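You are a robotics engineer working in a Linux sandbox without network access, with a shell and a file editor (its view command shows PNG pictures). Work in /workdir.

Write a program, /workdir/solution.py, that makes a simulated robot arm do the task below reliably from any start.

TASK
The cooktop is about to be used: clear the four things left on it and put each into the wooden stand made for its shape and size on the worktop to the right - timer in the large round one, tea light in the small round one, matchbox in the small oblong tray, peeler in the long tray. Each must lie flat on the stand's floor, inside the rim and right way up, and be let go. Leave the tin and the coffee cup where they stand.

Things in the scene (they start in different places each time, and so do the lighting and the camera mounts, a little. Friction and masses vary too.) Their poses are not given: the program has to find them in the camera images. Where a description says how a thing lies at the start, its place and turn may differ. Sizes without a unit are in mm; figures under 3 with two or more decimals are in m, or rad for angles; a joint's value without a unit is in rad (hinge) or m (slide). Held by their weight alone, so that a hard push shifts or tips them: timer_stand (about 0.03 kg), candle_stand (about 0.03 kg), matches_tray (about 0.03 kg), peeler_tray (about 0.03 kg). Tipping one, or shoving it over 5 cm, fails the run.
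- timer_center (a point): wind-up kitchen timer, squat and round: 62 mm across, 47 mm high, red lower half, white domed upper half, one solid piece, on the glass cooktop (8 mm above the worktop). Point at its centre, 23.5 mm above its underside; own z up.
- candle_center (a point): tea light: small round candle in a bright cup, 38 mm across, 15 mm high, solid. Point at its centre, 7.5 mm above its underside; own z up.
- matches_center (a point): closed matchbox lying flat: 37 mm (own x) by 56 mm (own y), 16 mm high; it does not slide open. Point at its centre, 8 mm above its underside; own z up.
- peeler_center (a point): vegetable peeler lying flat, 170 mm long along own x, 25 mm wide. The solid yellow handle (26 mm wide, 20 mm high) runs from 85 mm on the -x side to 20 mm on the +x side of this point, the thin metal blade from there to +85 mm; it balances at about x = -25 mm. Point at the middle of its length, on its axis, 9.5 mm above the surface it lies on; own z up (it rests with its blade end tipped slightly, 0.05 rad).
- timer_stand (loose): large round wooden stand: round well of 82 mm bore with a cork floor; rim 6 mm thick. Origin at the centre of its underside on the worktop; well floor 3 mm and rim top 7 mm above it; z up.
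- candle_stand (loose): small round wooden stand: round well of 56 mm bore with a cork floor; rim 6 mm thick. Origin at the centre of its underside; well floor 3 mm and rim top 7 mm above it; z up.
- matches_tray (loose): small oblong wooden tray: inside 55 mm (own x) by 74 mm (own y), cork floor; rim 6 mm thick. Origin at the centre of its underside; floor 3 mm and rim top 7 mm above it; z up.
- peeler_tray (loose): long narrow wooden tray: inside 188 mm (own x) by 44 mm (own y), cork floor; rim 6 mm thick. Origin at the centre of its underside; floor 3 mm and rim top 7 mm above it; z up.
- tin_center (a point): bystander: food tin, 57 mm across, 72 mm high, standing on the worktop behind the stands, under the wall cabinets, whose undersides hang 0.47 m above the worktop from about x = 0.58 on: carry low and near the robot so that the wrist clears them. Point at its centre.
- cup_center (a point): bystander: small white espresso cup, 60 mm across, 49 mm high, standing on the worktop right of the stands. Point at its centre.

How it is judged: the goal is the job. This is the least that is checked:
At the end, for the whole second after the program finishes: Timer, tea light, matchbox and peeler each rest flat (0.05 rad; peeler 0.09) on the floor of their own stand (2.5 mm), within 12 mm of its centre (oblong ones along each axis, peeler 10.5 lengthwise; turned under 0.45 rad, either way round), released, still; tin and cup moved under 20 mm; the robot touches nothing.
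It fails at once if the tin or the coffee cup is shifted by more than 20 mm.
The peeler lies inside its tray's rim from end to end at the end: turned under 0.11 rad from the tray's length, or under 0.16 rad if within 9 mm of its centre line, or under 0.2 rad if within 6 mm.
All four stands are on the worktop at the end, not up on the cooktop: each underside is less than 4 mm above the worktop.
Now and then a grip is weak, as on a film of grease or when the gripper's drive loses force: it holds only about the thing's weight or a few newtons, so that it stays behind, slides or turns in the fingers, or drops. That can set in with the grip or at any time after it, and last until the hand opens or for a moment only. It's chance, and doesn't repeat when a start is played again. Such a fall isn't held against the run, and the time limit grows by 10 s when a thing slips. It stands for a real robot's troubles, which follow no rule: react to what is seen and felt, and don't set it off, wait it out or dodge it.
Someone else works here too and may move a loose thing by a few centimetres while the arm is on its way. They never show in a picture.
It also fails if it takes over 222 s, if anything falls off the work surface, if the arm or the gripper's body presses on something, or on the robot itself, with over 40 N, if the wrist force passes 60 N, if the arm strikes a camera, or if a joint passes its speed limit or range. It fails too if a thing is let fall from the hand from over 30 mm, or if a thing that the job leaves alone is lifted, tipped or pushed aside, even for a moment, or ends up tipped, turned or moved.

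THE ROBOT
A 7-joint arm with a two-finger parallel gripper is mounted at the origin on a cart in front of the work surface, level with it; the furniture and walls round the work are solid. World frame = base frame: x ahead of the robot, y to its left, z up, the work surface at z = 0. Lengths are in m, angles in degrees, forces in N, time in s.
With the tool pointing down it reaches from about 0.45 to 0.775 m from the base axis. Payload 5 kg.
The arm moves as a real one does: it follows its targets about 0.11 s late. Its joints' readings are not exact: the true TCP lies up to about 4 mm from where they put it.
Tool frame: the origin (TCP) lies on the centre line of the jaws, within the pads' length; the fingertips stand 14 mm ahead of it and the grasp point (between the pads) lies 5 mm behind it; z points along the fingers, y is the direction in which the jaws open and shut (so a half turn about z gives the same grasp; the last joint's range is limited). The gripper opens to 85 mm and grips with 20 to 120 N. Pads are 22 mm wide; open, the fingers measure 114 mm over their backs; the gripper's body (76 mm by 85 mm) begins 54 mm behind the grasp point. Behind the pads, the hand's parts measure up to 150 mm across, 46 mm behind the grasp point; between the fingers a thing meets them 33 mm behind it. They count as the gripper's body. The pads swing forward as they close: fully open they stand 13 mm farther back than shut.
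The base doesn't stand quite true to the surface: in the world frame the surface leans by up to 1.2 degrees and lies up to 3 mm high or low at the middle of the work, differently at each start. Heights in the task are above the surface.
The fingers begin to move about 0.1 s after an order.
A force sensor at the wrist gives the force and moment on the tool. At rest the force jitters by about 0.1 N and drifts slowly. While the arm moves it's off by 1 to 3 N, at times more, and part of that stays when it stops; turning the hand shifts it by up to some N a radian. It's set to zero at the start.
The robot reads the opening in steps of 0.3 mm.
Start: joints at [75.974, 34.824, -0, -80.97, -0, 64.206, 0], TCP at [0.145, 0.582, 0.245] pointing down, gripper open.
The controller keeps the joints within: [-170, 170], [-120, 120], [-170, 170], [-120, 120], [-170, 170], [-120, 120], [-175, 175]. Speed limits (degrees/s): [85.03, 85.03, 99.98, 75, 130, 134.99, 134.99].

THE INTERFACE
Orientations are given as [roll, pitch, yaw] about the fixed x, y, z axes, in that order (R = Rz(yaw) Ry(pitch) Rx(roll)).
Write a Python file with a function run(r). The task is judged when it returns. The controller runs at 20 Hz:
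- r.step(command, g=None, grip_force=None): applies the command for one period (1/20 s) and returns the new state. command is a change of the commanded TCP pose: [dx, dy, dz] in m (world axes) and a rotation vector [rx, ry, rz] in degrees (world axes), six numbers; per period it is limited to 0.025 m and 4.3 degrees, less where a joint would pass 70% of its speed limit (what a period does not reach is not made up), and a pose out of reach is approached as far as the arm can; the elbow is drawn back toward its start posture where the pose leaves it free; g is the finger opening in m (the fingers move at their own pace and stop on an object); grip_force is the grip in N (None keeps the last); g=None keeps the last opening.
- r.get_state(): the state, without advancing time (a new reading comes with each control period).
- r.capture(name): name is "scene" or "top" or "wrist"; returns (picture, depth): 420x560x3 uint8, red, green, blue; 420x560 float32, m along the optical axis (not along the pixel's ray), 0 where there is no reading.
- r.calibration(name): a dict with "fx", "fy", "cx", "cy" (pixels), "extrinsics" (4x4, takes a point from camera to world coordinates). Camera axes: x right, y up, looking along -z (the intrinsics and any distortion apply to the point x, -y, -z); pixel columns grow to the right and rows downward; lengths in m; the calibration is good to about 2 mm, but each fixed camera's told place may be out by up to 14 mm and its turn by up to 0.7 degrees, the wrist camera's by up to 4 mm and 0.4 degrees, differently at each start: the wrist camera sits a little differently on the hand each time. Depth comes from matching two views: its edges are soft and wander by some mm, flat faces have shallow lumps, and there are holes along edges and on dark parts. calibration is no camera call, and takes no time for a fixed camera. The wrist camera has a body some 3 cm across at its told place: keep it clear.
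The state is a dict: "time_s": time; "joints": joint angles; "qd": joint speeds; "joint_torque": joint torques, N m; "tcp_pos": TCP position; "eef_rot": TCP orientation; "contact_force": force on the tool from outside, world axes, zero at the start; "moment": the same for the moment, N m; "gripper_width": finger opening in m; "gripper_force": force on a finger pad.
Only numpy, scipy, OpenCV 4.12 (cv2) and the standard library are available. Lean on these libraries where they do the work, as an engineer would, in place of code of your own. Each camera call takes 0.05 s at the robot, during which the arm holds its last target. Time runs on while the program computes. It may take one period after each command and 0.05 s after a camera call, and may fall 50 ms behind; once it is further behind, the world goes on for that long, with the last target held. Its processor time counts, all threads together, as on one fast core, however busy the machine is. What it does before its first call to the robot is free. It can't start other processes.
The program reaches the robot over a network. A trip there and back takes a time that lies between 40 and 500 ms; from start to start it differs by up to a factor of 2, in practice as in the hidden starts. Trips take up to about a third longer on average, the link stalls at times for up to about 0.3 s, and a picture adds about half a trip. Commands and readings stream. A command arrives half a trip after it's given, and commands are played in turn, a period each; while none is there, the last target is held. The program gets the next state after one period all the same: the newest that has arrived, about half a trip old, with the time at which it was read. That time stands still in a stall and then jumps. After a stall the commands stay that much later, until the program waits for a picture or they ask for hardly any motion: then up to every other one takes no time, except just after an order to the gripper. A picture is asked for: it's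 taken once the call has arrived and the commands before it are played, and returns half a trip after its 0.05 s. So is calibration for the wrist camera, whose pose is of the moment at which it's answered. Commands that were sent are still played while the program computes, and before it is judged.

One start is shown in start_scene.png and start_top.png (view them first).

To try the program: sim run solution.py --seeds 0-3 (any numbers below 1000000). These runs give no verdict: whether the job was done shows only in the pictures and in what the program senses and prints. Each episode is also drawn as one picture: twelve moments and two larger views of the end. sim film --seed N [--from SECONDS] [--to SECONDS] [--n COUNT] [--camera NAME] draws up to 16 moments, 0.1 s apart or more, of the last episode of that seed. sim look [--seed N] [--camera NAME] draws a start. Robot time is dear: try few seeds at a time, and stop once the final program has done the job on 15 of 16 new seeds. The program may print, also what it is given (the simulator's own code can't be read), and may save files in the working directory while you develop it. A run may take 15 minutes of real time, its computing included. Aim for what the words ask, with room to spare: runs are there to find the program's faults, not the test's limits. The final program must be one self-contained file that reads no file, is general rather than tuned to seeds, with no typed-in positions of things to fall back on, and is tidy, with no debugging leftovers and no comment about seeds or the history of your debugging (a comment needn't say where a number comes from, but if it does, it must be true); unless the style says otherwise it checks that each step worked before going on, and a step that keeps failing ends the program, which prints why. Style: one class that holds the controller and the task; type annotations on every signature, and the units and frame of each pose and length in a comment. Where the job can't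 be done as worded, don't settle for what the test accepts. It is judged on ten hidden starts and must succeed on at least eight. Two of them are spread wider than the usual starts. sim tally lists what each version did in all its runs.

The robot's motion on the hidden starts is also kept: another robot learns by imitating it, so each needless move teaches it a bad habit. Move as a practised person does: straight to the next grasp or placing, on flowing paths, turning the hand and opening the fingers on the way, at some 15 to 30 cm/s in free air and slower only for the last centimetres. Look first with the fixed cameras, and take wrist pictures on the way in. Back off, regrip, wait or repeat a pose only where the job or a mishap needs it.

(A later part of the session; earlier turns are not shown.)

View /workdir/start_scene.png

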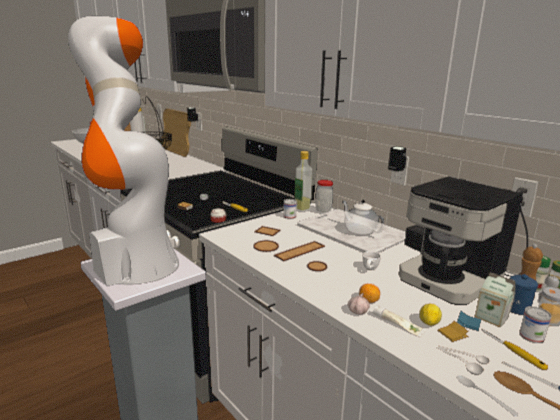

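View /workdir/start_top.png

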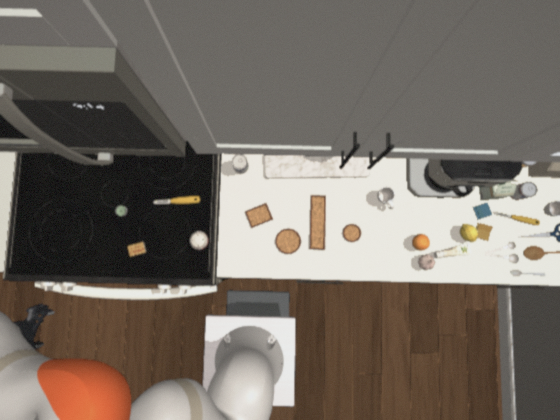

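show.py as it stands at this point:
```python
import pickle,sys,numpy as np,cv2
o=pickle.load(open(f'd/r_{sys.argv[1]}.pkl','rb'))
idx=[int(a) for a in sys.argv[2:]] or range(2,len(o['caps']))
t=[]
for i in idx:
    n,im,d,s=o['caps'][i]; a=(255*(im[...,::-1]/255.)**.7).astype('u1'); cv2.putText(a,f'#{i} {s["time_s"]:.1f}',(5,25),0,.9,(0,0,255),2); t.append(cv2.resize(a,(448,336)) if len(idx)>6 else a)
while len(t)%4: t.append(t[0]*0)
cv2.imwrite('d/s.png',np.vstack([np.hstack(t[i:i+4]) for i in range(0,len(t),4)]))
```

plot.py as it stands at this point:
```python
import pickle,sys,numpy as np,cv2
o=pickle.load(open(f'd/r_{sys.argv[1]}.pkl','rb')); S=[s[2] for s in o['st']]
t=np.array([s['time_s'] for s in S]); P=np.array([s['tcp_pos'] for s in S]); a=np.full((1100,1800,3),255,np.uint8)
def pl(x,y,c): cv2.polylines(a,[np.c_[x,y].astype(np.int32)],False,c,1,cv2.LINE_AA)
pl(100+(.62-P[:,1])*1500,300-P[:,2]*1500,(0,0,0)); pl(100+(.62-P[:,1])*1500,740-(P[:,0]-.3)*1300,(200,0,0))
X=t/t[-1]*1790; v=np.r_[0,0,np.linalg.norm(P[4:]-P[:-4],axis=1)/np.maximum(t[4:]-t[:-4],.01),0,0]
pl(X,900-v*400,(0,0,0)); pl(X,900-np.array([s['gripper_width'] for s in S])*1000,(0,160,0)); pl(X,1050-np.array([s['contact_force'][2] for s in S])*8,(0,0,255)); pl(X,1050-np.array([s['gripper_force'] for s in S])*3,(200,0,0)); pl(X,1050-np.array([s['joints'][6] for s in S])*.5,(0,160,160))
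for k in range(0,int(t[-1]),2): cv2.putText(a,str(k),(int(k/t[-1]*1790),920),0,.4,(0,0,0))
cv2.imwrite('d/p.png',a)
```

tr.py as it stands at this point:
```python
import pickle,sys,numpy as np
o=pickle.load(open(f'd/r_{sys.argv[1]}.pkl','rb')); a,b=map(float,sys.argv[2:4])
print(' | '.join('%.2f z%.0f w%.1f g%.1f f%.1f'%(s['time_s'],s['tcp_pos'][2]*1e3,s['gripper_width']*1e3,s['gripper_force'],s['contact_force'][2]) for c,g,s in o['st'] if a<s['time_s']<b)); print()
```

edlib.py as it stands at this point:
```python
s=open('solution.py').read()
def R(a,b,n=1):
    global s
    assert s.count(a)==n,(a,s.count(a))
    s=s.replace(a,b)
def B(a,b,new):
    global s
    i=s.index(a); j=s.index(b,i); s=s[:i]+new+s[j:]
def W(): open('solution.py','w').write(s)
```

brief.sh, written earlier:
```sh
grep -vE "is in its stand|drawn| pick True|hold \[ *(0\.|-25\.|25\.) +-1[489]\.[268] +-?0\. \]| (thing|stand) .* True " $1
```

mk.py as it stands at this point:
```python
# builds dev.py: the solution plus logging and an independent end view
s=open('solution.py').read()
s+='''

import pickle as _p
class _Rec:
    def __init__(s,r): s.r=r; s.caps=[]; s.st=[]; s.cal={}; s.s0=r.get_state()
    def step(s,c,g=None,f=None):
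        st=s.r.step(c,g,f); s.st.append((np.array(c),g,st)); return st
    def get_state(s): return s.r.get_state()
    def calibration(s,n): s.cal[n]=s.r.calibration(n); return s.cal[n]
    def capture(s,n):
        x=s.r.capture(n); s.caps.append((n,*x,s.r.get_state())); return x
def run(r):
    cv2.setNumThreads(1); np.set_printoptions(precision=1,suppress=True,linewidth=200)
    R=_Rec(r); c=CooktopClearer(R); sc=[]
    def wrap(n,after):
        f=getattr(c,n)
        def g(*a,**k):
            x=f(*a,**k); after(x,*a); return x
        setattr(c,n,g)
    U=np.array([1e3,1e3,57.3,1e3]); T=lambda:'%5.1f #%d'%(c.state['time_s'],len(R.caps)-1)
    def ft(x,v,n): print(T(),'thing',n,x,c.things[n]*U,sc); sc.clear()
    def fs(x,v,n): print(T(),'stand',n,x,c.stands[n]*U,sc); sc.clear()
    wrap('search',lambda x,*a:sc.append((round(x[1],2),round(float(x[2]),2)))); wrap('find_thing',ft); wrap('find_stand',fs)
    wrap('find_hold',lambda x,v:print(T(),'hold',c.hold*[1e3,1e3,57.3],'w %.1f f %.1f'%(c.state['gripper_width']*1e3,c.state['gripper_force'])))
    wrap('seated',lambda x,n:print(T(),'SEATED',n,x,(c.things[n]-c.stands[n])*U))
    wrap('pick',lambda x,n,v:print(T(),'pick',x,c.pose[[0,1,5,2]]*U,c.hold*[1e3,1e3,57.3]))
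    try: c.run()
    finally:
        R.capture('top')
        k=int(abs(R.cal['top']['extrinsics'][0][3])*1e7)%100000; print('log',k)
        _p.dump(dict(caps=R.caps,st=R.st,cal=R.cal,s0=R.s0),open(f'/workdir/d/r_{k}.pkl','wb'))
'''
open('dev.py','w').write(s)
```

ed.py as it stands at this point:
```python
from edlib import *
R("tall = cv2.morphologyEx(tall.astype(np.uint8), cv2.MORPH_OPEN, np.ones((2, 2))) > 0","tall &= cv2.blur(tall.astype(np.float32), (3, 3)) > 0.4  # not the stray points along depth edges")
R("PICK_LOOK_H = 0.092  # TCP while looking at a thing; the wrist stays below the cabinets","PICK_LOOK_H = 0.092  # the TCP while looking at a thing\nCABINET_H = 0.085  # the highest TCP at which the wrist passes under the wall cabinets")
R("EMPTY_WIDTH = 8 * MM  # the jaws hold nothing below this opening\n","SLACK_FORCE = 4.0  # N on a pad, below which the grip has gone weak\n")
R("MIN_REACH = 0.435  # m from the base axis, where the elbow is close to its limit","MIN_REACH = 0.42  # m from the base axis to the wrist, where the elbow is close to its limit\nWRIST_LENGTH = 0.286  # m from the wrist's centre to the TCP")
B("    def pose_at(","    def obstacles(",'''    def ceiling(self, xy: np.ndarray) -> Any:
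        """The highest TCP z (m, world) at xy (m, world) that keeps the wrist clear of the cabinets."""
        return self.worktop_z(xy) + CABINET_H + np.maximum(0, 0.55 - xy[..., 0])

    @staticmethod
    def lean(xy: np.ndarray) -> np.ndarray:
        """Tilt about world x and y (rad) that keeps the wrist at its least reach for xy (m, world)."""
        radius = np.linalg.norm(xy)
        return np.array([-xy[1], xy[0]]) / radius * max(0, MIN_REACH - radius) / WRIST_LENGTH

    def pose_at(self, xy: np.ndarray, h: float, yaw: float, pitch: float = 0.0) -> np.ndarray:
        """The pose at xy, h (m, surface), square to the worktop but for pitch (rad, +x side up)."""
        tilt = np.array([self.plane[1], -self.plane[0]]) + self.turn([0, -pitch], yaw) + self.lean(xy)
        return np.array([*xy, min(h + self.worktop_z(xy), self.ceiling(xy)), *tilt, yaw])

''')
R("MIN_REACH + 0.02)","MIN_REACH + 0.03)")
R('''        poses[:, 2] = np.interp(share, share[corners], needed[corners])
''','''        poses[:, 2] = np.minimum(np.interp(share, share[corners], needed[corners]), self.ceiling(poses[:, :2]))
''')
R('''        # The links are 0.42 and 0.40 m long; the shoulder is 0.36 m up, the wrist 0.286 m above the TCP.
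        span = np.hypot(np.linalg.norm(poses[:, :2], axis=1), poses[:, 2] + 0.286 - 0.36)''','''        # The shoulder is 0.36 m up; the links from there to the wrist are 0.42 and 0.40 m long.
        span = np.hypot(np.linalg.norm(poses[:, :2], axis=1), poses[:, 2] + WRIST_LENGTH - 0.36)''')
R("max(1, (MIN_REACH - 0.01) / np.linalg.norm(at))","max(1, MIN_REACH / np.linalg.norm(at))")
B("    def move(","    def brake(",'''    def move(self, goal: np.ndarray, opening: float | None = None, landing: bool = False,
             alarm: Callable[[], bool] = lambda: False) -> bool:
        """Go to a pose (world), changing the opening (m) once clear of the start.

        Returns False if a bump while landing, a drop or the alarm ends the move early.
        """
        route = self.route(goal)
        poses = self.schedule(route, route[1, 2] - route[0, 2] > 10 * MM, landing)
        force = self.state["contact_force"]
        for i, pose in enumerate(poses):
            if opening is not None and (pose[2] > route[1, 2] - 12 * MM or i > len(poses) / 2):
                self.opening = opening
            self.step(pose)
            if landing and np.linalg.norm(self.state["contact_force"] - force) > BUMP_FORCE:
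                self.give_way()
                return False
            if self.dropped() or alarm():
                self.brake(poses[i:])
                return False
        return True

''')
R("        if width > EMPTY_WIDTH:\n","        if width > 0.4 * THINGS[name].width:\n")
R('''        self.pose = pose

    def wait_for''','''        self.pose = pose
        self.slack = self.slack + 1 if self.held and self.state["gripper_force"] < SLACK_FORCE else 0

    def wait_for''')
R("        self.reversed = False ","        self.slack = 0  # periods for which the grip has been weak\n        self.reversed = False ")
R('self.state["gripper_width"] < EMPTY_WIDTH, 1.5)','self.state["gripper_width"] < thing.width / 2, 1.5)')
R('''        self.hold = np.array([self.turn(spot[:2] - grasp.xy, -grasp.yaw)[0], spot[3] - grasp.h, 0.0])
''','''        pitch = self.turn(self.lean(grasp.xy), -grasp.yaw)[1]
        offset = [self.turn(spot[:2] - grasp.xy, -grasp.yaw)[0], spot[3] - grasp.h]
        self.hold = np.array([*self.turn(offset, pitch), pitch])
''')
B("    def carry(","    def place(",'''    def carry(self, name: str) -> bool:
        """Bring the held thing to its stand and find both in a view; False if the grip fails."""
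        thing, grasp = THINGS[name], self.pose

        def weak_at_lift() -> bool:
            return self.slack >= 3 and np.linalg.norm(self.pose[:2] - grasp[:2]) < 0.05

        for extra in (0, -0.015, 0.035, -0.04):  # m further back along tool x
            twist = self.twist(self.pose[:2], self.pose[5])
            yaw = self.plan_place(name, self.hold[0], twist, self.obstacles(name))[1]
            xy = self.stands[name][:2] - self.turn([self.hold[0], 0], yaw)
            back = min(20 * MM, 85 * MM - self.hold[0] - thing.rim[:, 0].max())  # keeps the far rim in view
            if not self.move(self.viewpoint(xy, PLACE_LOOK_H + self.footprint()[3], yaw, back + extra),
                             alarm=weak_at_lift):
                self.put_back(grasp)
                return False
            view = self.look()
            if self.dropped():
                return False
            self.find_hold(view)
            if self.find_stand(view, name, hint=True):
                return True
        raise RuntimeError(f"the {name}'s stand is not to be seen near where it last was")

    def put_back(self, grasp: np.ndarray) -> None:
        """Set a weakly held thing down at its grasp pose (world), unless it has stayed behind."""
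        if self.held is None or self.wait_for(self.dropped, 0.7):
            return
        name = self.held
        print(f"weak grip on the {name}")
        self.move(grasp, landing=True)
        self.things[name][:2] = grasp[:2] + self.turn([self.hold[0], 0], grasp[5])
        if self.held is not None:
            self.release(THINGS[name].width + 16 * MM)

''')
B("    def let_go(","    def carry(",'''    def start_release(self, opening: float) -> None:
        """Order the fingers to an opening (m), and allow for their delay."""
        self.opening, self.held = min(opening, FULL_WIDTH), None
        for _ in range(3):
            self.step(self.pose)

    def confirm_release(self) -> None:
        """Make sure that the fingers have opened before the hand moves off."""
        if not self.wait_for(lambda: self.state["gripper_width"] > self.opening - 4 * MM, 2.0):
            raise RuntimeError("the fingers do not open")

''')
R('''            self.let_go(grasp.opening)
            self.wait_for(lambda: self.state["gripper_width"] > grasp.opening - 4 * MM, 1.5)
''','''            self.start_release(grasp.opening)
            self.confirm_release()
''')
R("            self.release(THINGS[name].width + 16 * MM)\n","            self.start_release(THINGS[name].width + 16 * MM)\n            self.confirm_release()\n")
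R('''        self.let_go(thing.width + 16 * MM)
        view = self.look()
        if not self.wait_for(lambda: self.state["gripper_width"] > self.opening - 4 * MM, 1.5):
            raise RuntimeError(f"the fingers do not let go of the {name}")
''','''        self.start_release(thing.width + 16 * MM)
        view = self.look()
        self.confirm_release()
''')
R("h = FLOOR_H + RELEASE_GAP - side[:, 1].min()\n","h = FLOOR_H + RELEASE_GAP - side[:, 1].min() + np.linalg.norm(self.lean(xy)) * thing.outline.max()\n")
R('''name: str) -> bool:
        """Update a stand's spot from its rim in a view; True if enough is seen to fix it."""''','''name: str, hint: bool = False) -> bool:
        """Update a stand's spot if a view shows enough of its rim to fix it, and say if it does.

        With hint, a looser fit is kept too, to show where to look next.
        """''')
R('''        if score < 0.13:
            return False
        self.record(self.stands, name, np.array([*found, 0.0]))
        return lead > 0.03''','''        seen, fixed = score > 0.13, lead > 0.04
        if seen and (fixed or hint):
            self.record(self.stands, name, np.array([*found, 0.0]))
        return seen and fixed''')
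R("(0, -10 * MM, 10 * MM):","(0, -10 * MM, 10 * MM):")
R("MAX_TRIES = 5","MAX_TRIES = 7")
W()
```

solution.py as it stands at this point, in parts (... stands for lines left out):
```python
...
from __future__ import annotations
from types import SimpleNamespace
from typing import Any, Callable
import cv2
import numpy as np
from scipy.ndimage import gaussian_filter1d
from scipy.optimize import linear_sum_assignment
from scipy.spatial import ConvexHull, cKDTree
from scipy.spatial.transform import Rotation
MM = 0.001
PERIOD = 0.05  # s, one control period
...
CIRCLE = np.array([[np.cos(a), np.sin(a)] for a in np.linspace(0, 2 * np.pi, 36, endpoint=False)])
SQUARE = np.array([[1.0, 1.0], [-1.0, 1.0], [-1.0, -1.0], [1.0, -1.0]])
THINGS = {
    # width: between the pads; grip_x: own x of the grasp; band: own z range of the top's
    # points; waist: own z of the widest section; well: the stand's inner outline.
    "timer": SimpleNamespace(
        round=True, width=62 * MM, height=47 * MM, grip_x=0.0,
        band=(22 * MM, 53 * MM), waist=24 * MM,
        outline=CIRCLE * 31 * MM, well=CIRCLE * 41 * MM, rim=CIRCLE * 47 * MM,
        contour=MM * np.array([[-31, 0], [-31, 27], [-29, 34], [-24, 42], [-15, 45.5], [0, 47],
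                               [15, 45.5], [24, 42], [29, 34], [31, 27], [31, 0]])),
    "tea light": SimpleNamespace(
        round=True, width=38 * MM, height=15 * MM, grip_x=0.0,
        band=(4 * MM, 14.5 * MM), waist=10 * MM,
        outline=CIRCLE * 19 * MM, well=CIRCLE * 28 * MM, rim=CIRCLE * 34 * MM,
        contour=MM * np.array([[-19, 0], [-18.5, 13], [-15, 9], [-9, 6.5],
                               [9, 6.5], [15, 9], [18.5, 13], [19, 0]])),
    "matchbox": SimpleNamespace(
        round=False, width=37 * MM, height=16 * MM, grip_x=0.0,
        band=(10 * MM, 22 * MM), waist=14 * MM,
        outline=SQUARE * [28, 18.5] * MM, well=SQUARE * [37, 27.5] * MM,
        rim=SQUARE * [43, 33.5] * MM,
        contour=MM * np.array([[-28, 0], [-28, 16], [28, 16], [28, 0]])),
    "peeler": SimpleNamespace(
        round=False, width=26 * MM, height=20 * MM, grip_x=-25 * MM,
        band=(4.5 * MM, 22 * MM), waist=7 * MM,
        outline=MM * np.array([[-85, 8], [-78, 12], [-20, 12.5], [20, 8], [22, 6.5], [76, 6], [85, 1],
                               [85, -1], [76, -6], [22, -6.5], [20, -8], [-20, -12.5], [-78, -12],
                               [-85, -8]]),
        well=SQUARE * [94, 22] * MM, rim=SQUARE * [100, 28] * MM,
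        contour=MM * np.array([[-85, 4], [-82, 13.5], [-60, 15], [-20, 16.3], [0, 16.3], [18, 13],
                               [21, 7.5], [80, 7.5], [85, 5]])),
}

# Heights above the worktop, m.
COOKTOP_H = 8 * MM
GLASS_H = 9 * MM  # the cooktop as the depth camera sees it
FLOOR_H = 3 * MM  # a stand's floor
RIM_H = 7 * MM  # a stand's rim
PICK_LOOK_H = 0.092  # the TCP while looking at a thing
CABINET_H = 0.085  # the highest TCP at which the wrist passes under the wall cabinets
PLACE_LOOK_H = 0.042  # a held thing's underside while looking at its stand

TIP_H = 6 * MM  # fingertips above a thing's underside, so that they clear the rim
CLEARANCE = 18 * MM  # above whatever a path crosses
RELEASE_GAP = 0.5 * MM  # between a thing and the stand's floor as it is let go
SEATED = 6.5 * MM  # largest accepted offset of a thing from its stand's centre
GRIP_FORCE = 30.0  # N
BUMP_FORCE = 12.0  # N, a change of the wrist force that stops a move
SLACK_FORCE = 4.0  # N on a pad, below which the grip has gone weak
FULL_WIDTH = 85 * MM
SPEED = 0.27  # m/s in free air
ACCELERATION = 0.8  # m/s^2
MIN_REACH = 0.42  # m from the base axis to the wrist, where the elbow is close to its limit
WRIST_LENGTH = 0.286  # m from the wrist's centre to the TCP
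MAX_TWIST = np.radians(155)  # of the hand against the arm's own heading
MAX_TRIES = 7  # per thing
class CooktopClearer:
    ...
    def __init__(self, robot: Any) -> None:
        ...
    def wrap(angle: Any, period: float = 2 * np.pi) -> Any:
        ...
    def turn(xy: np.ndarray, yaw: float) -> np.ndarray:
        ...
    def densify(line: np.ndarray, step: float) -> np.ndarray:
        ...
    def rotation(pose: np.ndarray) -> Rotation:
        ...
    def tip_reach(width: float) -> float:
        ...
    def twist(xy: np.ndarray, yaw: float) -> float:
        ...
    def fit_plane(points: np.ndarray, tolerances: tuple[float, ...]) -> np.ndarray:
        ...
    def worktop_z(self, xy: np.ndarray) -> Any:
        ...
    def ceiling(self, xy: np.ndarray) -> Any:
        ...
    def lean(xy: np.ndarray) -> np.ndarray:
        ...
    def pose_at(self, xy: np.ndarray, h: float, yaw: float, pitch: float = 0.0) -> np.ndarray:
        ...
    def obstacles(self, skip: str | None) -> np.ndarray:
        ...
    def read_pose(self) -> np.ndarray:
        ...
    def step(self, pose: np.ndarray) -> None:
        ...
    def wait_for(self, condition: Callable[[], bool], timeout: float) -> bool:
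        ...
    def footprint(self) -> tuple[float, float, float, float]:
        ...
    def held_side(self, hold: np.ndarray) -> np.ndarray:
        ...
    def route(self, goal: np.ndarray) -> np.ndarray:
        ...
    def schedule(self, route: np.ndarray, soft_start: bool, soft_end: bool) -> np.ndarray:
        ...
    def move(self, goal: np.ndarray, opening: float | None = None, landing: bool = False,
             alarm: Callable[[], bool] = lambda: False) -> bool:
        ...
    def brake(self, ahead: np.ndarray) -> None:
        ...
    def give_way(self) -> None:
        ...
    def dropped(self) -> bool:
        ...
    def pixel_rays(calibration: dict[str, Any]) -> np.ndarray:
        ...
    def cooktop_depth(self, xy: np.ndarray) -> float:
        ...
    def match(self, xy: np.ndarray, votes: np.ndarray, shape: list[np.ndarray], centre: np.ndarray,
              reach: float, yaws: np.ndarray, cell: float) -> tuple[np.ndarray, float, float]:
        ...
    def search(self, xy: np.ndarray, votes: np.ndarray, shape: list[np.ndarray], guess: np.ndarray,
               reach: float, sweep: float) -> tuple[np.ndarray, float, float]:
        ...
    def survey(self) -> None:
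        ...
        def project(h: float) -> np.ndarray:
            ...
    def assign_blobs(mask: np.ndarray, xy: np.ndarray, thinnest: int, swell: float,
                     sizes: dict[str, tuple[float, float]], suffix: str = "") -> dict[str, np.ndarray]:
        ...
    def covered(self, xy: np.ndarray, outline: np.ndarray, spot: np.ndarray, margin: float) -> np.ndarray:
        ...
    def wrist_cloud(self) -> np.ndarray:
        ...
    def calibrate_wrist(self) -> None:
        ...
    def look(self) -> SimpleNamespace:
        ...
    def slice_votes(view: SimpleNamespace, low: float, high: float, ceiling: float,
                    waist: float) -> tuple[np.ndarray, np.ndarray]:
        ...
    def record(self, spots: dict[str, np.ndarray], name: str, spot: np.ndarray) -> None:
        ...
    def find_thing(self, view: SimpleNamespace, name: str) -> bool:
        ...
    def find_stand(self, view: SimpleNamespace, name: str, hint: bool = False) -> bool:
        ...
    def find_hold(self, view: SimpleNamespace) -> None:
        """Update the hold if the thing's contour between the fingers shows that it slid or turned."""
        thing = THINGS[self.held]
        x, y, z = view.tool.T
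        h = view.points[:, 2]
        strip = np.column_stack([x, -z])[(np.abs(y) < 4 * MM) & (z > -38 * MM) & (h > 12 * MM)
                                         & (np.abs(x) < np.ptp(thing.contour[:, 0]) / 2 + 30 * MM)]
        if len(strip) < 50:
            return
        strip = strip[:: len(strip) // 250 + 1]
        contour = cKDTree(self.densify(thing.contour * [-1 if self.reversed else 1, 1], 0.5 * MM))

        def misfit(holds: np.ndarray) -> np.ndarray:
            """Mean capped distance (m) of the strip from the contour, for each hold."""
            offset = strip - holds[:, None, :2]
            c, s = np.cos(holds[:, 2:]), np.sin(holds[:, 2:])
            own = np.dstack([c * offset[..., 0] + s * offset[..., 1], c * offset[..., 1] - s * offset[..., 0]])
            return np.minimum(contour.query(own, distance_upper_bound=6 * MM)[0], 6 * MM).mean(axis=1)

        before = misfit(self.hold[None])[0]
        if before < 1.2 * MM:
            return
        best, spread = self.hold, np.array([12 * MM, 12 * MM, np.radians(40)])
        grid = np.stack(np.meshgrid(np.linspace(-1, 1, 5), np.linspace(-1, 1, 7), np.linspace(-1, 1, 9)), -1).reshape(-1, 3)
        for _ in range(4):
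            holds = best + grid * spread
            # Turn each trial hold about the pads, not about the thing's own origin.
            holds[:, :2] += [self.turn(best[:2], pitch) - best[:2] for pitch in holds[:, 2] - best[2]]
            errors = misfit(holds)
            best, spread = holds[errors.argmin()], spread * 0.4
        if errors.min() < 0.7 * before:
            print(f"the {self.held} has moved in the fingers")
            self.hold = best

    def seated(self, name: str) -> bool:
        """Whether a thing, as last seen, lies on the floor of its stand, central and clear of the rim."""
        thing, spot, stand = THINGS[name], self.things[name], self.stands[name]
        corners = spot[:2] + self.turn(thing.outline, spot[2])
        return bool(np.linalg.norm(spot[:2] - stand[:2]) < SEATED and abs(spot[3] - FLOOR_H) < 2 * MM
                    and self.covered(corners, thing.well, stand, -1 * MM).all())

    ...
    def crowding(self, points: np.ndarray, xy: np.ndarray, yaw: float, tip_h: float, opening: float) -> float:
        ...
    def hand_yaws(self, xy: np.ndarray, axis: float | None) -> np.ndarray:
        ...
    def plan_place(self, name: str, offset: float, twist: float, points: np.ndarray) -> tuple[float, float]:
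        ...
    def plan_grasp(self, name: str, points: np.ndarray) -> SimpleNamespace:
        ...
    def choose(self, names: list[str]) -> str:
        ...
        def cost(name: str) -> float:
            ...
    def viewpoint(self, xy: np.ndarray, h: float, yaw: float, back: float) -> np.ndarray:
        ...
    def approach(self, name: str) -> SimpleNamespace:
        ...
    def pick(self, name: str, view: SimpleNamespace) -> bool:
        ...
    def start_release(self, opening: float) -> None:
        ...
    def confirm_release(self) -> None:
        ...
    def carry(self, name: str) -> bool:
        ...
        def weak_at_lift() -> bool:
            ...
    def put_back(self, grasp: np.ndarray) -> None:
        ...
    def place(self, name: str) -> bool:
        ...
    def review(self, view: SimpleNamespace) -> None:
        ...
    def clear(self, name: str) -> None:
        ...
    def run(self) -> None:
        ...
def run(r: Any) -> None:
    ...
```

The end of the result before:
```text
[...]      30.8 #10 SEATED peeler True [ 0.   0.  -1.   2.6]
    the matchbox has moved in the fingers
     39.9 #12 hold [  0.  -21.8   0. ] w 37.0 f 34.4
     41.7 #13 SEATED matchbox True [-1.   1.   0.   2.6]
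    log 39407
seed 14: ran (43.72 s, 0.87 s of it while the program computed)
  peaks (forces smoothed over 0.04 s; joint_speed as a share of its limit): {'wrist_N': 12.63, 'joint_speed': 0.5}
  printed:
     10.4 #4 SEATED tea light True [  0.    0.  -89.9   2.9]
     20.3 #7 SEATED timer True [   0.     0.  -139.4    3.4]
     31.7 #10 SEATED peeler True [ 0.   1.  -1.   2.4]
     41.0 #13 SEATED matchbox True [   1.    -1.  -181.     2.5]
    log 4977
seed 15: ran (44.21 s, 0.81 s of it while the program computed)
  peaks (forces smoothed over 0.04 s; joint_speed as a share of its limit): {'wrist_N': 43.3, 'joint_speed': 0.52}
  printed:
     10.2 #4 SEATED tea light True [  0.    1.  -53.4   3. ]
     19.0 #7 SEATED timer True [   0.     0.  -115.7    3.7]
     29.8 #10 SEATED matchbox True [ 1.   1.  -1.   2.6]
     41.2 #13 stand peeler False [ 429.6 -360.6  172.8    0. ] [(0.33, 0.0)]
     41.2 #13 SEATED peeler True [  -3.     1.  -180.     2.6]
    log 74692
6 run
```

```bash
cd /workdir; cat > pk.py <<'E'
import pickle,sys,numpy as np
for k in sys.argv[1:]:
    o=pickle.load(open(f'd/r_{k}.pkl','rb')); last=-9;out=[]
    for c,g,s in o['st']:
        f=np.linalg.norm(s['contact_force'])
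        if f>17 and s['time_s']>last+1: last=s['time_s']; out.append((round(last,2),s['contact_force'].round(0).tolist(),round(s['gripper_width']*1e3)))
    print(k,out, 'q4',min(s['joints'][3] for c,g,s in o['st']).round(1),'q7',max(abs(s['joints'][6]) for c,g,s in o['st']).round(0))
E
python3 pk.py 74692 39407 3103 4671 66464 4977; sed -n '/seed 15: ran/,/log/p' log2; python3 show.py 74692; python3 plot.py 74692
```

View /workdir/d/s.png

View /workdir/d/p.png

```text
74692 [(14.33, [-2.0, -2.0, 19.0], 61)] q4 -113.8 q7 51.0
39407 [(6.02, [-3.0, -1.0, 31.0], 62), (24.53, [0.0, 0.0, 19.0], 24)] q4 -113.8 q7 145.0
3103 [(16.62, [-4.0, -0.0, 26.0], 61), (25.92, [-4.0, -5.0, 23.0], 38)] q4 -118.9 q7 147.0
4671 [] q4 -114.4 q7 88.0
66464 [] q4 -119.1 q7 83.0
4977 [(15.22, [-5.0, -0.0, 24.0], 62)] q4 -118.9 q7 63.0
seed 15: ran (44.21 s, 0.81 s of it while the program computed)
  peaks (forces smoothed over 0.04 s; joint_speed as a share of its limit): {'wrist_N': 43.3, 'joint_speed': 0.52}
  printed:
      4.1 #2 thing tea light True [378.2 281.2   1.4   8.3] [(0.95, 0.42)]
      5.7 #2 pick True [378.2 281.2  34.8  28.7] [  0.  -18.6   0. ]
      8.4 #3 hold [  0.  -18.6   0. ] w 35.6 f 29.9
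      8.4 #3 stand tea light True [511.4 -45.3  44.6   0. ] [(0.49, 0.6)]
     10.2 #4 stand tea light True [512.4 -45.3  44.6   0. ] [(0.55, 0.61)]
     10.2 #4 thing tea light True [512.4 -44.3  -8.7   3. ] [(0.96, 0.37)]
     10.2 #4 SEATED tea light True [  0.    1.  -53.4   3. ]
    the tea light is in its stand
     12.7 #5 thing timer True [489.2 281.2 135.6   8.8] [(0.83, 0.09)]
     14.3 #5 pick True [489.2 281.2  27.7  25.9] [  0.  -14.2   0. ]
     17.2 #6 hold [  0.  -14.2   0. ] w 61.1 f 18.0
     17.2 #6 stand timer True [ 432.3 -172.4   89.7    0. ] [(0.43, 0.55)]
     19.0 #7 stand timer True [ 432.3 -172.4   89.7    0. ] [(0.35, 0.45)]
     19.0 #7 thing timer True [ 432.3 -172.4  -26.     3.7] [(0.66, 0.08)]
     19.0 #7 SEATED timer True [   0.     0.  -115.7    3.7]
    the timer is in its stand
     22.8 #8 thing matchbox True [499.6 472.  172.2   7.8] [(0.93, 0.24)]
     24.4 #8 pick True [499.6 472.   -7.8  32.8] [  0.  -18.8   0. ]
     28.1 #9 hold [  0.  -18.8   0. ] w 37.3 f 35.4
     28.1 #9 stand matchbox True [ 555.4 -220.4  113.5    0. ] [(0.44, 0.4)]
     29.8 #10 stand matchbox True [ 555.4 -221.4  115.5    0. ] [(0.5, 0.58)]
     29.8 #10 thing matchbox True [ 556.4 -220.4  114.5    2.6] [(0.94, 0.27)]
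     29.8 #10 SEATED matchbox True [ 1.   1.  -1.   2.6]
    the matchbox is in its stand
     33.5 #11 thing peeler True [419.1 371.2  14.3   7.8] [(0.85, 0.03)]
     35.3 #11 pick True [394.8 365.   14.3  31.1] [ 25.  -19.8   0. ]
     39.4 #12 hold [ 25.  -19.8   0. ] w 24.1 f 29.5
     39.4 #12 stand peeler True [ 429.6 -360.6  172.8    0. ] [(0.19, 0.13)]
     41.2 #13 stand peeler False [ 429.6 -360.6  172.8    0. ] [(0.33, 0.0)]
     41.2 #13 thing peeler True [ 426.6 -359.6   -7.2    2.6] [(0.76, 0.01)]
     41.2 #13 SEATED peeler True [  -3.     1.  -180.     2.6]
    the peeler is in its stand
    log 74692
```

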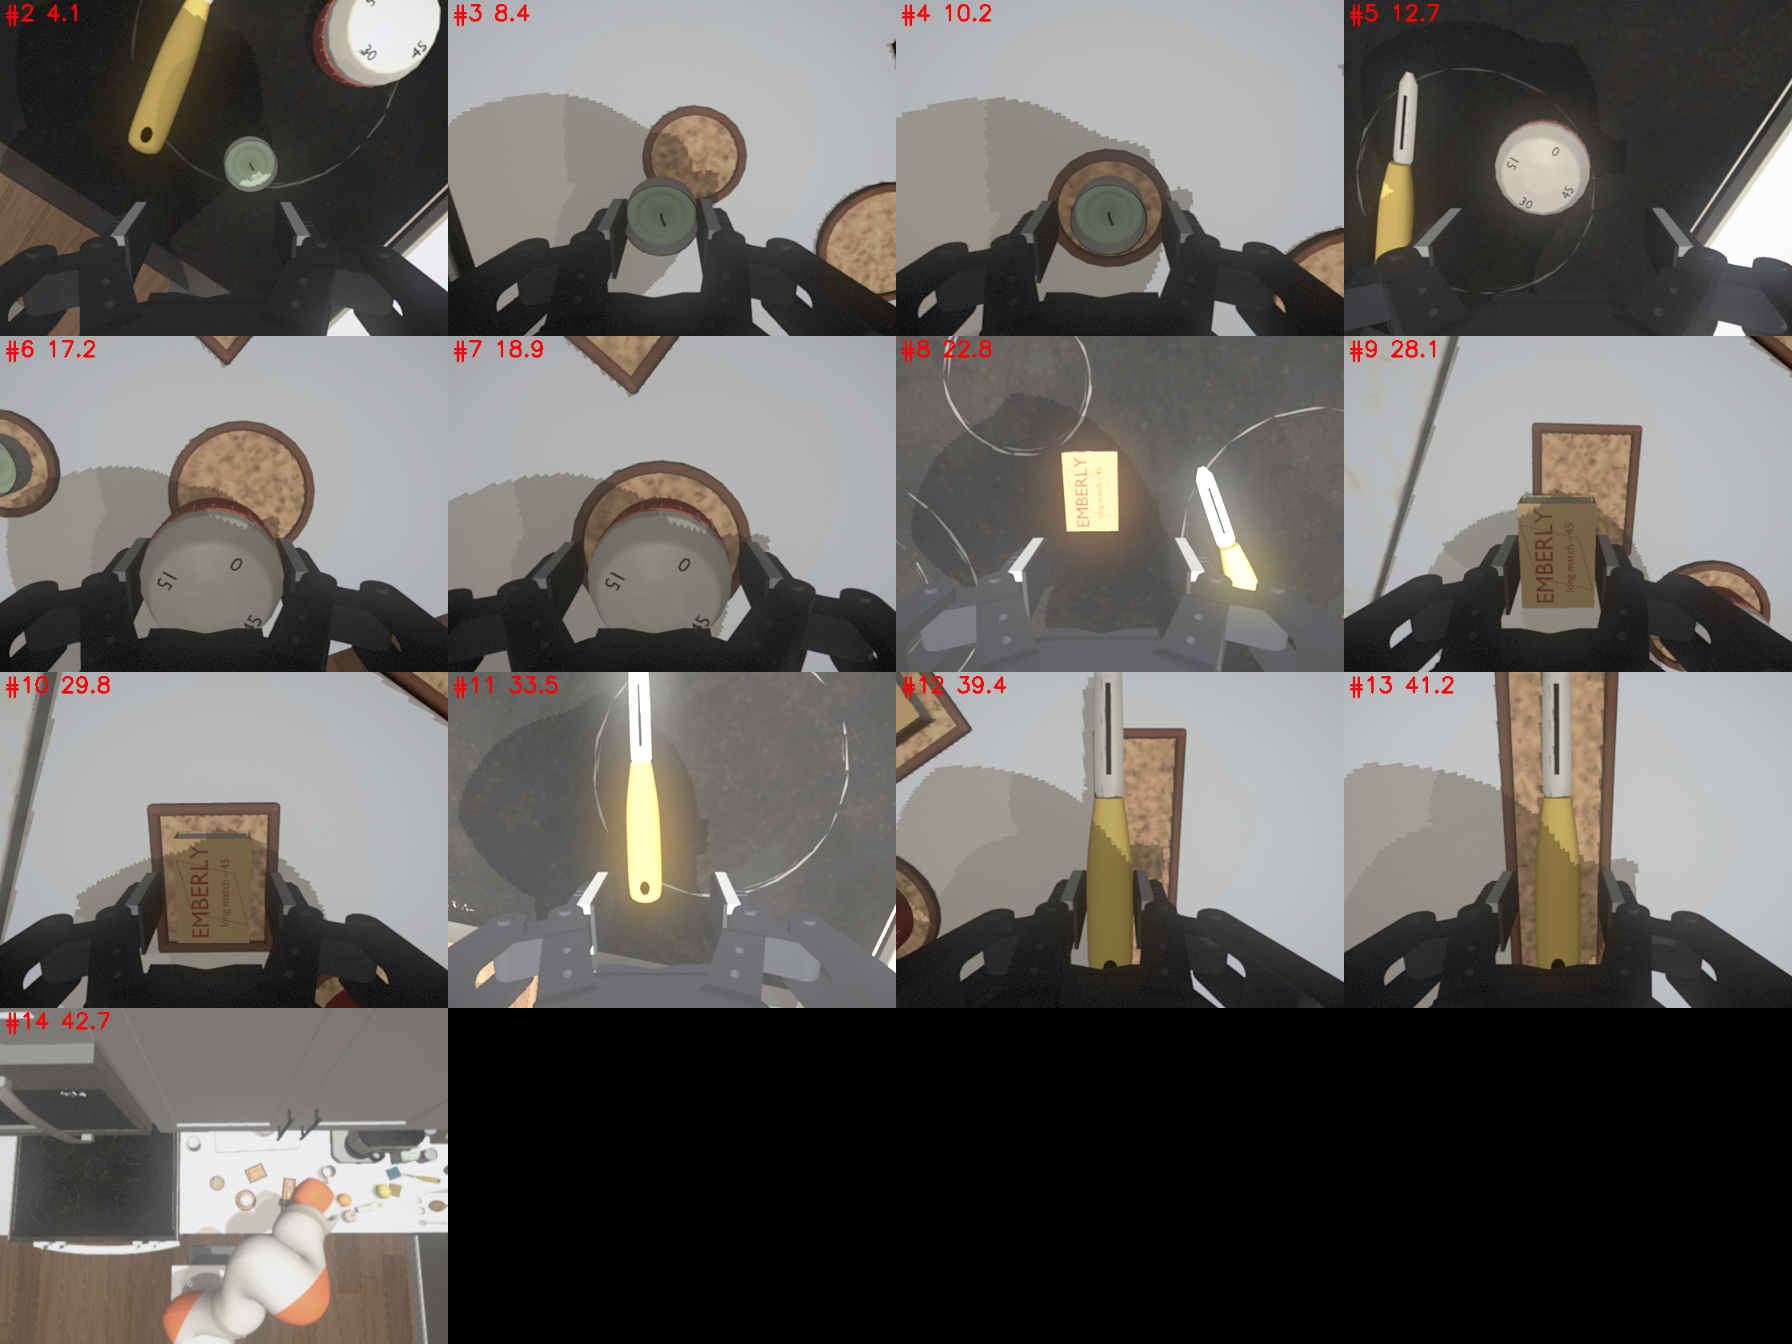

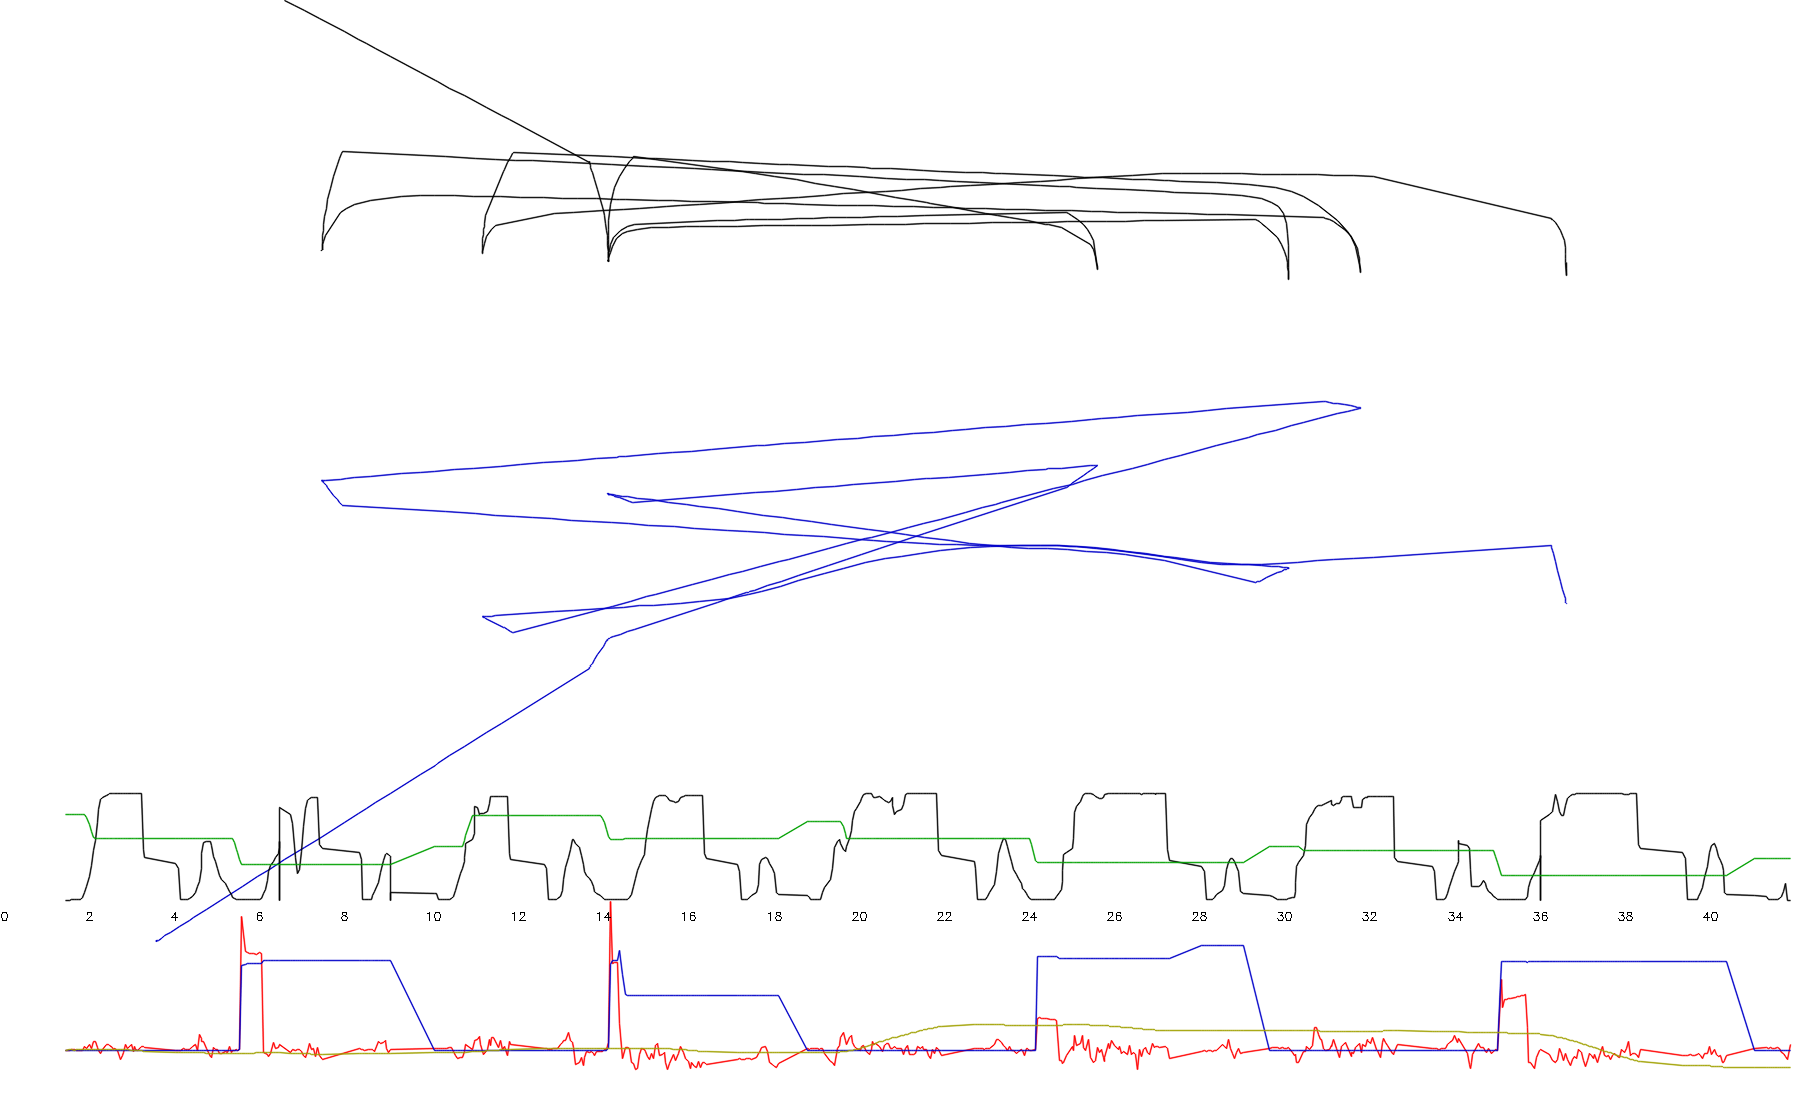

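```bash
cd /workdir; python3 tr.py 74692 28.6 30.1;  python3 tr.py 74692 17.7 19.1; cat > holds.py <<'E'
import pickle,glob,sys,re,numpy as np,time
import solution as S
np.set_printoptions(precision=1,suppress=True,linewidth=200)
class R:
    def __init__(s,o): s.o=o; s.k=0
    def get_state(s): return s.o['caps'][s.k][3]
    def calibration(s,n): return s.o['cal'][n]
    def capture(s,n): return s.o['caps'][0 if n=='top' else s.k][1:3]
    def step(s,*a): return s.get_state()
def blocks(files):
    for f in files:
        for b in re.split(r'(?m)^seed ',open(f).read()):
            m=re.search(r'log (\d+)',b)
            if m: yield b.split(':')[0],m.group(1),b
def open_log(k):
    r=R(pickle.load(open(f'd/r_{k}.pkl','rb'))); r.k=1; c=S.CooktopClearer(r); c.survey(); c.calibrate_wrist(); return r,c
if __name__=='__main__':
  for seed,k,b in blocks(sys.argv[1:]):
    r,c=open_log(k); out=[]
    for m in re.finditer(r'thing (.*?) True \[(.*?)\].*\n.*pick True \[(.*?)\] \[(.*?)\]\n(?:.*moved in.*\n)?.*#(\d+) hold .* f (.*)',b):
        n=m.group(1); h0=np.array(m.group(4).split(),float)/[1e3,1e3,57.3]; r.k=int(m.group(5)); r.step()
        c.state=r.get_state(); v=c.look(); c.held=n; c.hold=h0.copy(); c.reversed=n in('peeler','matchbox') and np.cos(np.radians(float(m.group(2).split()[2])-float(m.group(3).split()[2])))<0
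        t=time.process_time(); c.find_hold(v); t=time.process_time()-t
        out.append('%s %s f%s %.2fs'%(n[:4],(c.hold-h0)*[1e3,1e3,57.3],m.group(6),t)); c.held=None
    print(seed,' | '.join(out))
E
mkdir -p /tmp/t; sed 's/if before < 1.2 \* MM:/if before < 0:/; s/if errors.min() < 0.7 \* before:/if True:/; s/print(f"the {self.held} has moved in the fingers")/pass/' solution.py > /tmp/t/solution.py; cp holds.py /tmp/t; python3 /tmp/t/holds.py log1 log2
```

```text
28.72 z54 w37.0 g34.9 f0.6 | 28.77 z53 w37.0 g34.9 f0.4 | 28.82 z52 w37.0 g34.9 f0.1 | 28.86 z50 w37.0 g34.9 f1.3 | 28.91 z47 w37.3 g34.9 f0.2 | 28.96 z43 w37.0 g34.9 f-0.5 | 29.01 z39 w37.0 g34.9 f-1.0 | 29.06 z34 w37.0 g34.9 f-0.3 | 29.11 z31 w37.0 g34.9 f0.1 | 29.16 z27 w37.0 g34.9 f-0.5 | 29.21 z25 w37.0 g34.9 f-0.3 | 29.82 z18 w53.1 g0.0 f0.2 | 29.91 z18 w53.1 g0.0 f0.3 | 30.01 z18 w53.1 g0.0 f0.3 | 30.06 z18 w53.1 g0.0 f0.2

17.77 z53 w61.1 g18.0 f-0.9 | 17.82 z52 w61.1 g18.0 f-0.4 | 17.85 z51 w61.1 g18.0 f-0.4 | 17.90 z49 w61.1 g18.0 f0.3 | 17.99 z41 w61.1 g18.0 f0.5 | 18.04 z37 w61.1 g18.0 f-0.2 | 18.09 z32 w61.1 g18.0 f-1.5 | 18.14 z28 w61.1 g18.0 f-1.8 | 18.19 z25 w61.1 g18.0 f-2.1 | 18.24 z22 w61.1 g18.0 f-2.1 | 18.29 z19 w61.1 g18.0 f-1.7 | 18.97 z14 w78.1 g0.0 f0.2 | 19.02 z14 w78.1 g0.0 f0.1 | 19.03 z14 w78.1 g0.0 f0.2 | 19.08 z14 w78.1 g0.0 f0.2

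5 time [-1.3 -0.7 -0.8] f32.7 0.41s | tea  [ 0.7 -0.4  1. ] f30.0 0.41s | peel [-0.  -6.2 -0.6] f32.5 0.41s | matc [-1.8 -0.6  0. ] f30.2 0.40s
6 time [-1.  0.  0.] f32.8 0.41s | tea  [1.2 0.  0.6] f29.9 0.38s | matc [0.6 0.  0. ] f30.2 0.40s | peel [2.4 0.3 0. ] f29.5 0.39s
8 tea  [ 1.5 -0.2  1.3] f29.8 0.39s | time [-0.9 -0.2  0.5] f32.7 0.42s | matc [0.6 0.  0. ] f30.2 0.38s | peel [ 1.3 -0.3  0.6] f29.6 0.39s
9 time [-1.4  0.  -1.6] f32.8 0.42s | tea  [ 1.  -0.3  0. ] f30.0 0.40s | peel [0.8 0.  0. ] f29.7 0.41s | matc [-1.4  0.   0. ] f30.1 0.40s
10 time [-2.3  0.  -1. ] f32.7 0.41s | tea  [0.1 0.  1.6] f30.0 0.41s | matc [-1.   0.3  0. ] f30.2 0.39s | peel [ 0.  -3.3  0. ] f35.1 0.40s
7 tea  [0.4 0.4 0. ] f30.0 0.40s | time [-1.5  0.  -0.6] f32.8 0.42s | matc [1.1 0.4 0. ] f30.2 0.40s | peel [ 1.9 -5.4 -0.6] f34.1 0.42s
11 time [-0.8 -0.6  0.2] f32.7 0.41s | tea  [1. 0. 0.] f30.0 0.40s | peel [3.6 0.3 0. ] f29.5 0.40s | matc [0. 0. 0.] f30.1 0.40s
12 time [-1.2  0.6 -0.8] f32.8 0.39s | tea  [-0.2  0.3 -0.6] f30.0 0.39s | matc [-0.6  0.4  0. ] f30.3 0.39s | peel [0.  0.6 0. ] f29.5 0.37s
13 time [-1.7 -0.4  0.6] f32.8 0.42s | tea  [ 1.7 -0.4 -0.3] f30.0 0.40s | peel [0.8 0.  0. ] f29.6 0.40s | matc [ 0. -3.  0.] f34.4 0.39s
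14 tea  [ 0.9 -0.3  1. ] f30.0 0.40s | time [-1.3 -0.8 -0.8] f32.8 0.41s | peel [-0.2 -0.3  0.6] f29.5 0.42s | matc [0.4 0.  0. ] f30.2 0.39s
15 tea  [1.3 0.4 1. ] f29.9 0.41s | time [-1.1  0.3 -0.6] f18.0 0.39s | matc [0.4 0.3 0. ] f35.4 0.38s | peel [1.8 0.4 0. ] f29.5 0.41s
```

```bash
cd /workdir; cat > ed.py <<'E'
from edlib import *
R("RELEASE_GAP = 0.5 * MM","RELEASE_GAP = 1.5 * MM")
R("GRIP_FORCE = 30.0  # N","GRIP_FORCE = 20.0  # N; light, so that a thing that lands early slides between the pads")
R('''[[-31, 0], [-31, 27], [-29, 34], [-24, 42], [-15, 45.5], [0, 47],
                               [15, 45.5], [24, 42], [29, 34], [31, 27], [31, 0]]''','''[[-31, 0], [-31, 27], [-29, 34], [-24, 42], [-15, 46], [0, 47.5],
                               [15, 46], [24, 42], [29, 34], [31, 27], [31, 0]]''')
R("[[-28, 0], [-28, 16], [28, 16], [28, 0]]","[[-28, 0], [-28, 15.7], [28, 15.7], [28, 0]]")
R("[-20, 16.3], [0, 16.3]","[-20, 16], [0, 16]")
B("        before = misfit(","    def seated(",'''        def refine(start: np.ndarray, spread: np.ndarray, counts: tuple[int, int, int]) -> np.ndarray:
            """The best hold on a grid of counts within spread (m, m, rad) of start, turned about the TCP."""
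            axes = [np.linspace(-size, size, count) for size, count in zip(spread, counts)]
            changes = np.stack(np.meshgrid(*axes), axis=-1).reshape(-1, 3)
            holds = np.array([[*(self.turn(start[:2], pitch) + [dx, dz]), start[2] + pitch]
                              for dx, dz, pitch in changes])
            return holds[misfit(holds).argmin()]

        best = refine(self.hold, np.array([0, 8 * MM, 0]), (1, 33, 1))  # it mostly slides straight down
        if misfit(best[None])[0] > 1.2 * MM:
            turned = best
            for scale in 0.4 ** np.arange(4):
                turned = refine(turned, scale * np.array([12 * MM, 12 * MM, np.radians(40)]), (5, 7, 9))
            errors = misfit(np.array([turned, best]))
            if errors[0] < 0.7 * errors[1]:
                best = turned
        if np.abs((best - self.hold) / [2 * MM, 2 * MM, 0.05]).max() > 1:
            print(f"the {self.held} has moved in the fingers")
        self.hold = best

''')
R("strip[:: len(strip) // 250 + 1]","strip[:: len(strip) // 150 + 1]")
R('"""Update the hold if the thing\'s contour between the fingers shows that it slid or turned."""','"""Update the hold from the thing\'s contour between the fingers: it may have slid or turned."""')
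W()
E
python3 ed.py; python3 holds.py log1 log2; python3 mk.py; sed 's/^RELEASE_GAP = 1.5/RELEASE_GAP = -2.0/; s/^TIP_H = 6/TIP_H = 8/; s/^        self.start_release(thing.width + 16 \* MM)/        self.wait_for(lambda: False, 0.8); print("PUSH",name,self.state["contact_force"],self.state["gripper_force"])\n&/' dev.py | sed 's/^RELEASE_GAP = -2.0/RELEASE_GAP = -3.5/' > push.py; sim run push.py --seeds 15-16 > log3; sh brief.sh log3
```

```text
the peeler has moved in the fingers
5 time [ 0.  -1.5  0. ] f32.7 0.02s | tea  [ 0.  -0.5  0. ] f30.0 0.05s | peel [ 0.  -6.5  0. ] f32.5 0.03s | matc [0. 0. 0.] f30.2 0.03s
6 time [ 0.  -0.5  0. ] f32.8 0.03s | tea  [0. 0. 0.] f29.9 0.04s | matc [0.  0.5 0. ] f30.2 0.03s | peel [0.  0.5 0. ] f29.5 0.03s
8 tea  [ 0.  -0.5  0. ] f29.8 0.05s | time [ 0. -1.  0.] f32.7 0.03s | matc [0.  0.5 0. ] f30.2 0.03s | peel [0.  0.5 0. ] f29.6 0.05s
9 time [ 0. -1.  0.] f32.8 0.03s | tea  [ 0.  -0.5  0. ] f30.0 0.03s | peel [0. 0. 0.] f29.7 0.03s | matc [0. 0. 0.] f30.1 0.04s
the peeler has moved in the fingers
10 time [ 0.  -0.5  0. ] f32.7 0.05s | tea  [0. 0. 0.] f30.0 0.03s | matc [0.  0.5 0. ] f30.2 0.03s | peel [ 0. -3.  0.] f35.1 0.03s
the peeler has moved in the fingers
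7 tea  [0.  0.5 0. ] f30.0 0.03s | time [ 0.  -0.5  0. ] f32.8 0.03s | matc [0.  0.5 0. ] f30.2 0.05s | peel [ 0. -5.  0.] f34.1 0.05s
11 time [ 0. -1.  0.] f32.7 0.03s | tea  [0. 0. 0.] f30.0 0.02s | peel [0.  0.5 0. ] f29.5 0.05s | matc [0.  0.5 0. ] f30.1 0.03s
12 time [0. 0. 0.] f32.8 0.03s | tea  [0.  0.5 0. ] f30.0 0.05s | matc [0. 1. 0.] f30.3 0.03s | peel [0.  0.5 0. ] f29.5 0.05s
the matchbox has moved in the fingers
13 time [ 0. -1.  0.] f32.8 0.05s | tea  [ 0.  -0.5  0. ] f30.0 0.05s | peel [0.  0.5 0. ] f29.6 0.03s | matc [ 0.  -2.5  0. ] f34.4 0.03s
14 tea  [0. 0. 0.] f30.0 0.03s | time [ 0.  -1.5  0. ] f32.8 0.03s | peel [0. 0. 0.] f29.5 0.03s | matc [0.  0.5 0. ] f30.2 0.02s
15 tea  [0.  0.5 0. ] f29.9 0.03s | time [ 0.  -0.5  0. ] f18.0 0.03s | matc [0.  0.5 0. ] f35.4 0.03s | peel [0.  0.5 0. ] f29.5 0.03s
seed 15: stopped at 43.71 s: the force at the wrist passed 60 N (43.71 s, 0.72 s of it while the program computed)
  peaks (forces smoothed over 0.04 s; joint_speed as a share of its limit): {'wrist_N': 60.05, 'joint_speed': 0.52}
  printed:
      8.4 #3 hold [  0.  -20.1   0. ] w 35.9 f 20.0
    PUSH tea light [-6.4  0.2 48.8] 26.38758547429461
     11.2 #4 SEATED tea light True [  0.    0.  -53.2   3. ]
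     18.2 #6 hold [  0.  -16.2   0. ] w 61.1 f 22.0
    PUSH timer [-4.9  1.6 45.9] 26.805924263899215
     20.8 #7 SEATED timer True [   0.     0.  -115.6    3.1]
     30.1 #9 hold [  0.  -20.8   0. ] w 37.6 f 20.2
    PUSH matchbox [-11.6   0.7  50.7] 27.654369547963142
     32.7 #10 SEATED matchbox True [ 1.   1.  -1.   2.9]
     42.2 #12 hold [ 25.  -21.3   0. ] w 24.4 f 20.0
seed 16: ran (48.66 s, 0.72 s of it while the program computed)
  peaks (forces smoothed over 0.04 s; joint_speed as a share of its limit): {'wrist_N': 58.7, 'joint_speed': 0.39}; upsets: ['timer was moved 20 mm at 3.4 s']
  printed:
     10.3 #3 hold [  0.  -16.2   0. ] w 61.1 f 22.1
    PUSH timer [-9.1  6.8 46.2] 25.93605266056329
     13.1 #4 SEATED timer True [   1.    -1.  -211.1    3. ]
     20.2 #6 hold [-25.  -21.8   0. ] w 24.4 f 20.1
    PUSH peeler [-12.5   4.4  57.2] 28.15338224172592
     23.1 #7 SEATED peeler True [  0.    0.  180.    2.8]
     31.3 #9 hold [  0.  -20.6   0. ] w 36.2 f 20.0
    PUSH tea light [-6.7  2.5 40.5] 24.654388156486675
     34.0 #10 SEATED tea light True [   0.    -1.  -178.1    2.9]
     42.8 #12 hold [  0.  -20.8   0. ] w 37.6 f 20.2
    PUSH matchbox [-7.   4.2 45. ] 27.552251145243645
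     45.6 #13 SEATED matchbox True [ 0.  -3.  -0.   2.8]
    log 2592
2 run
```

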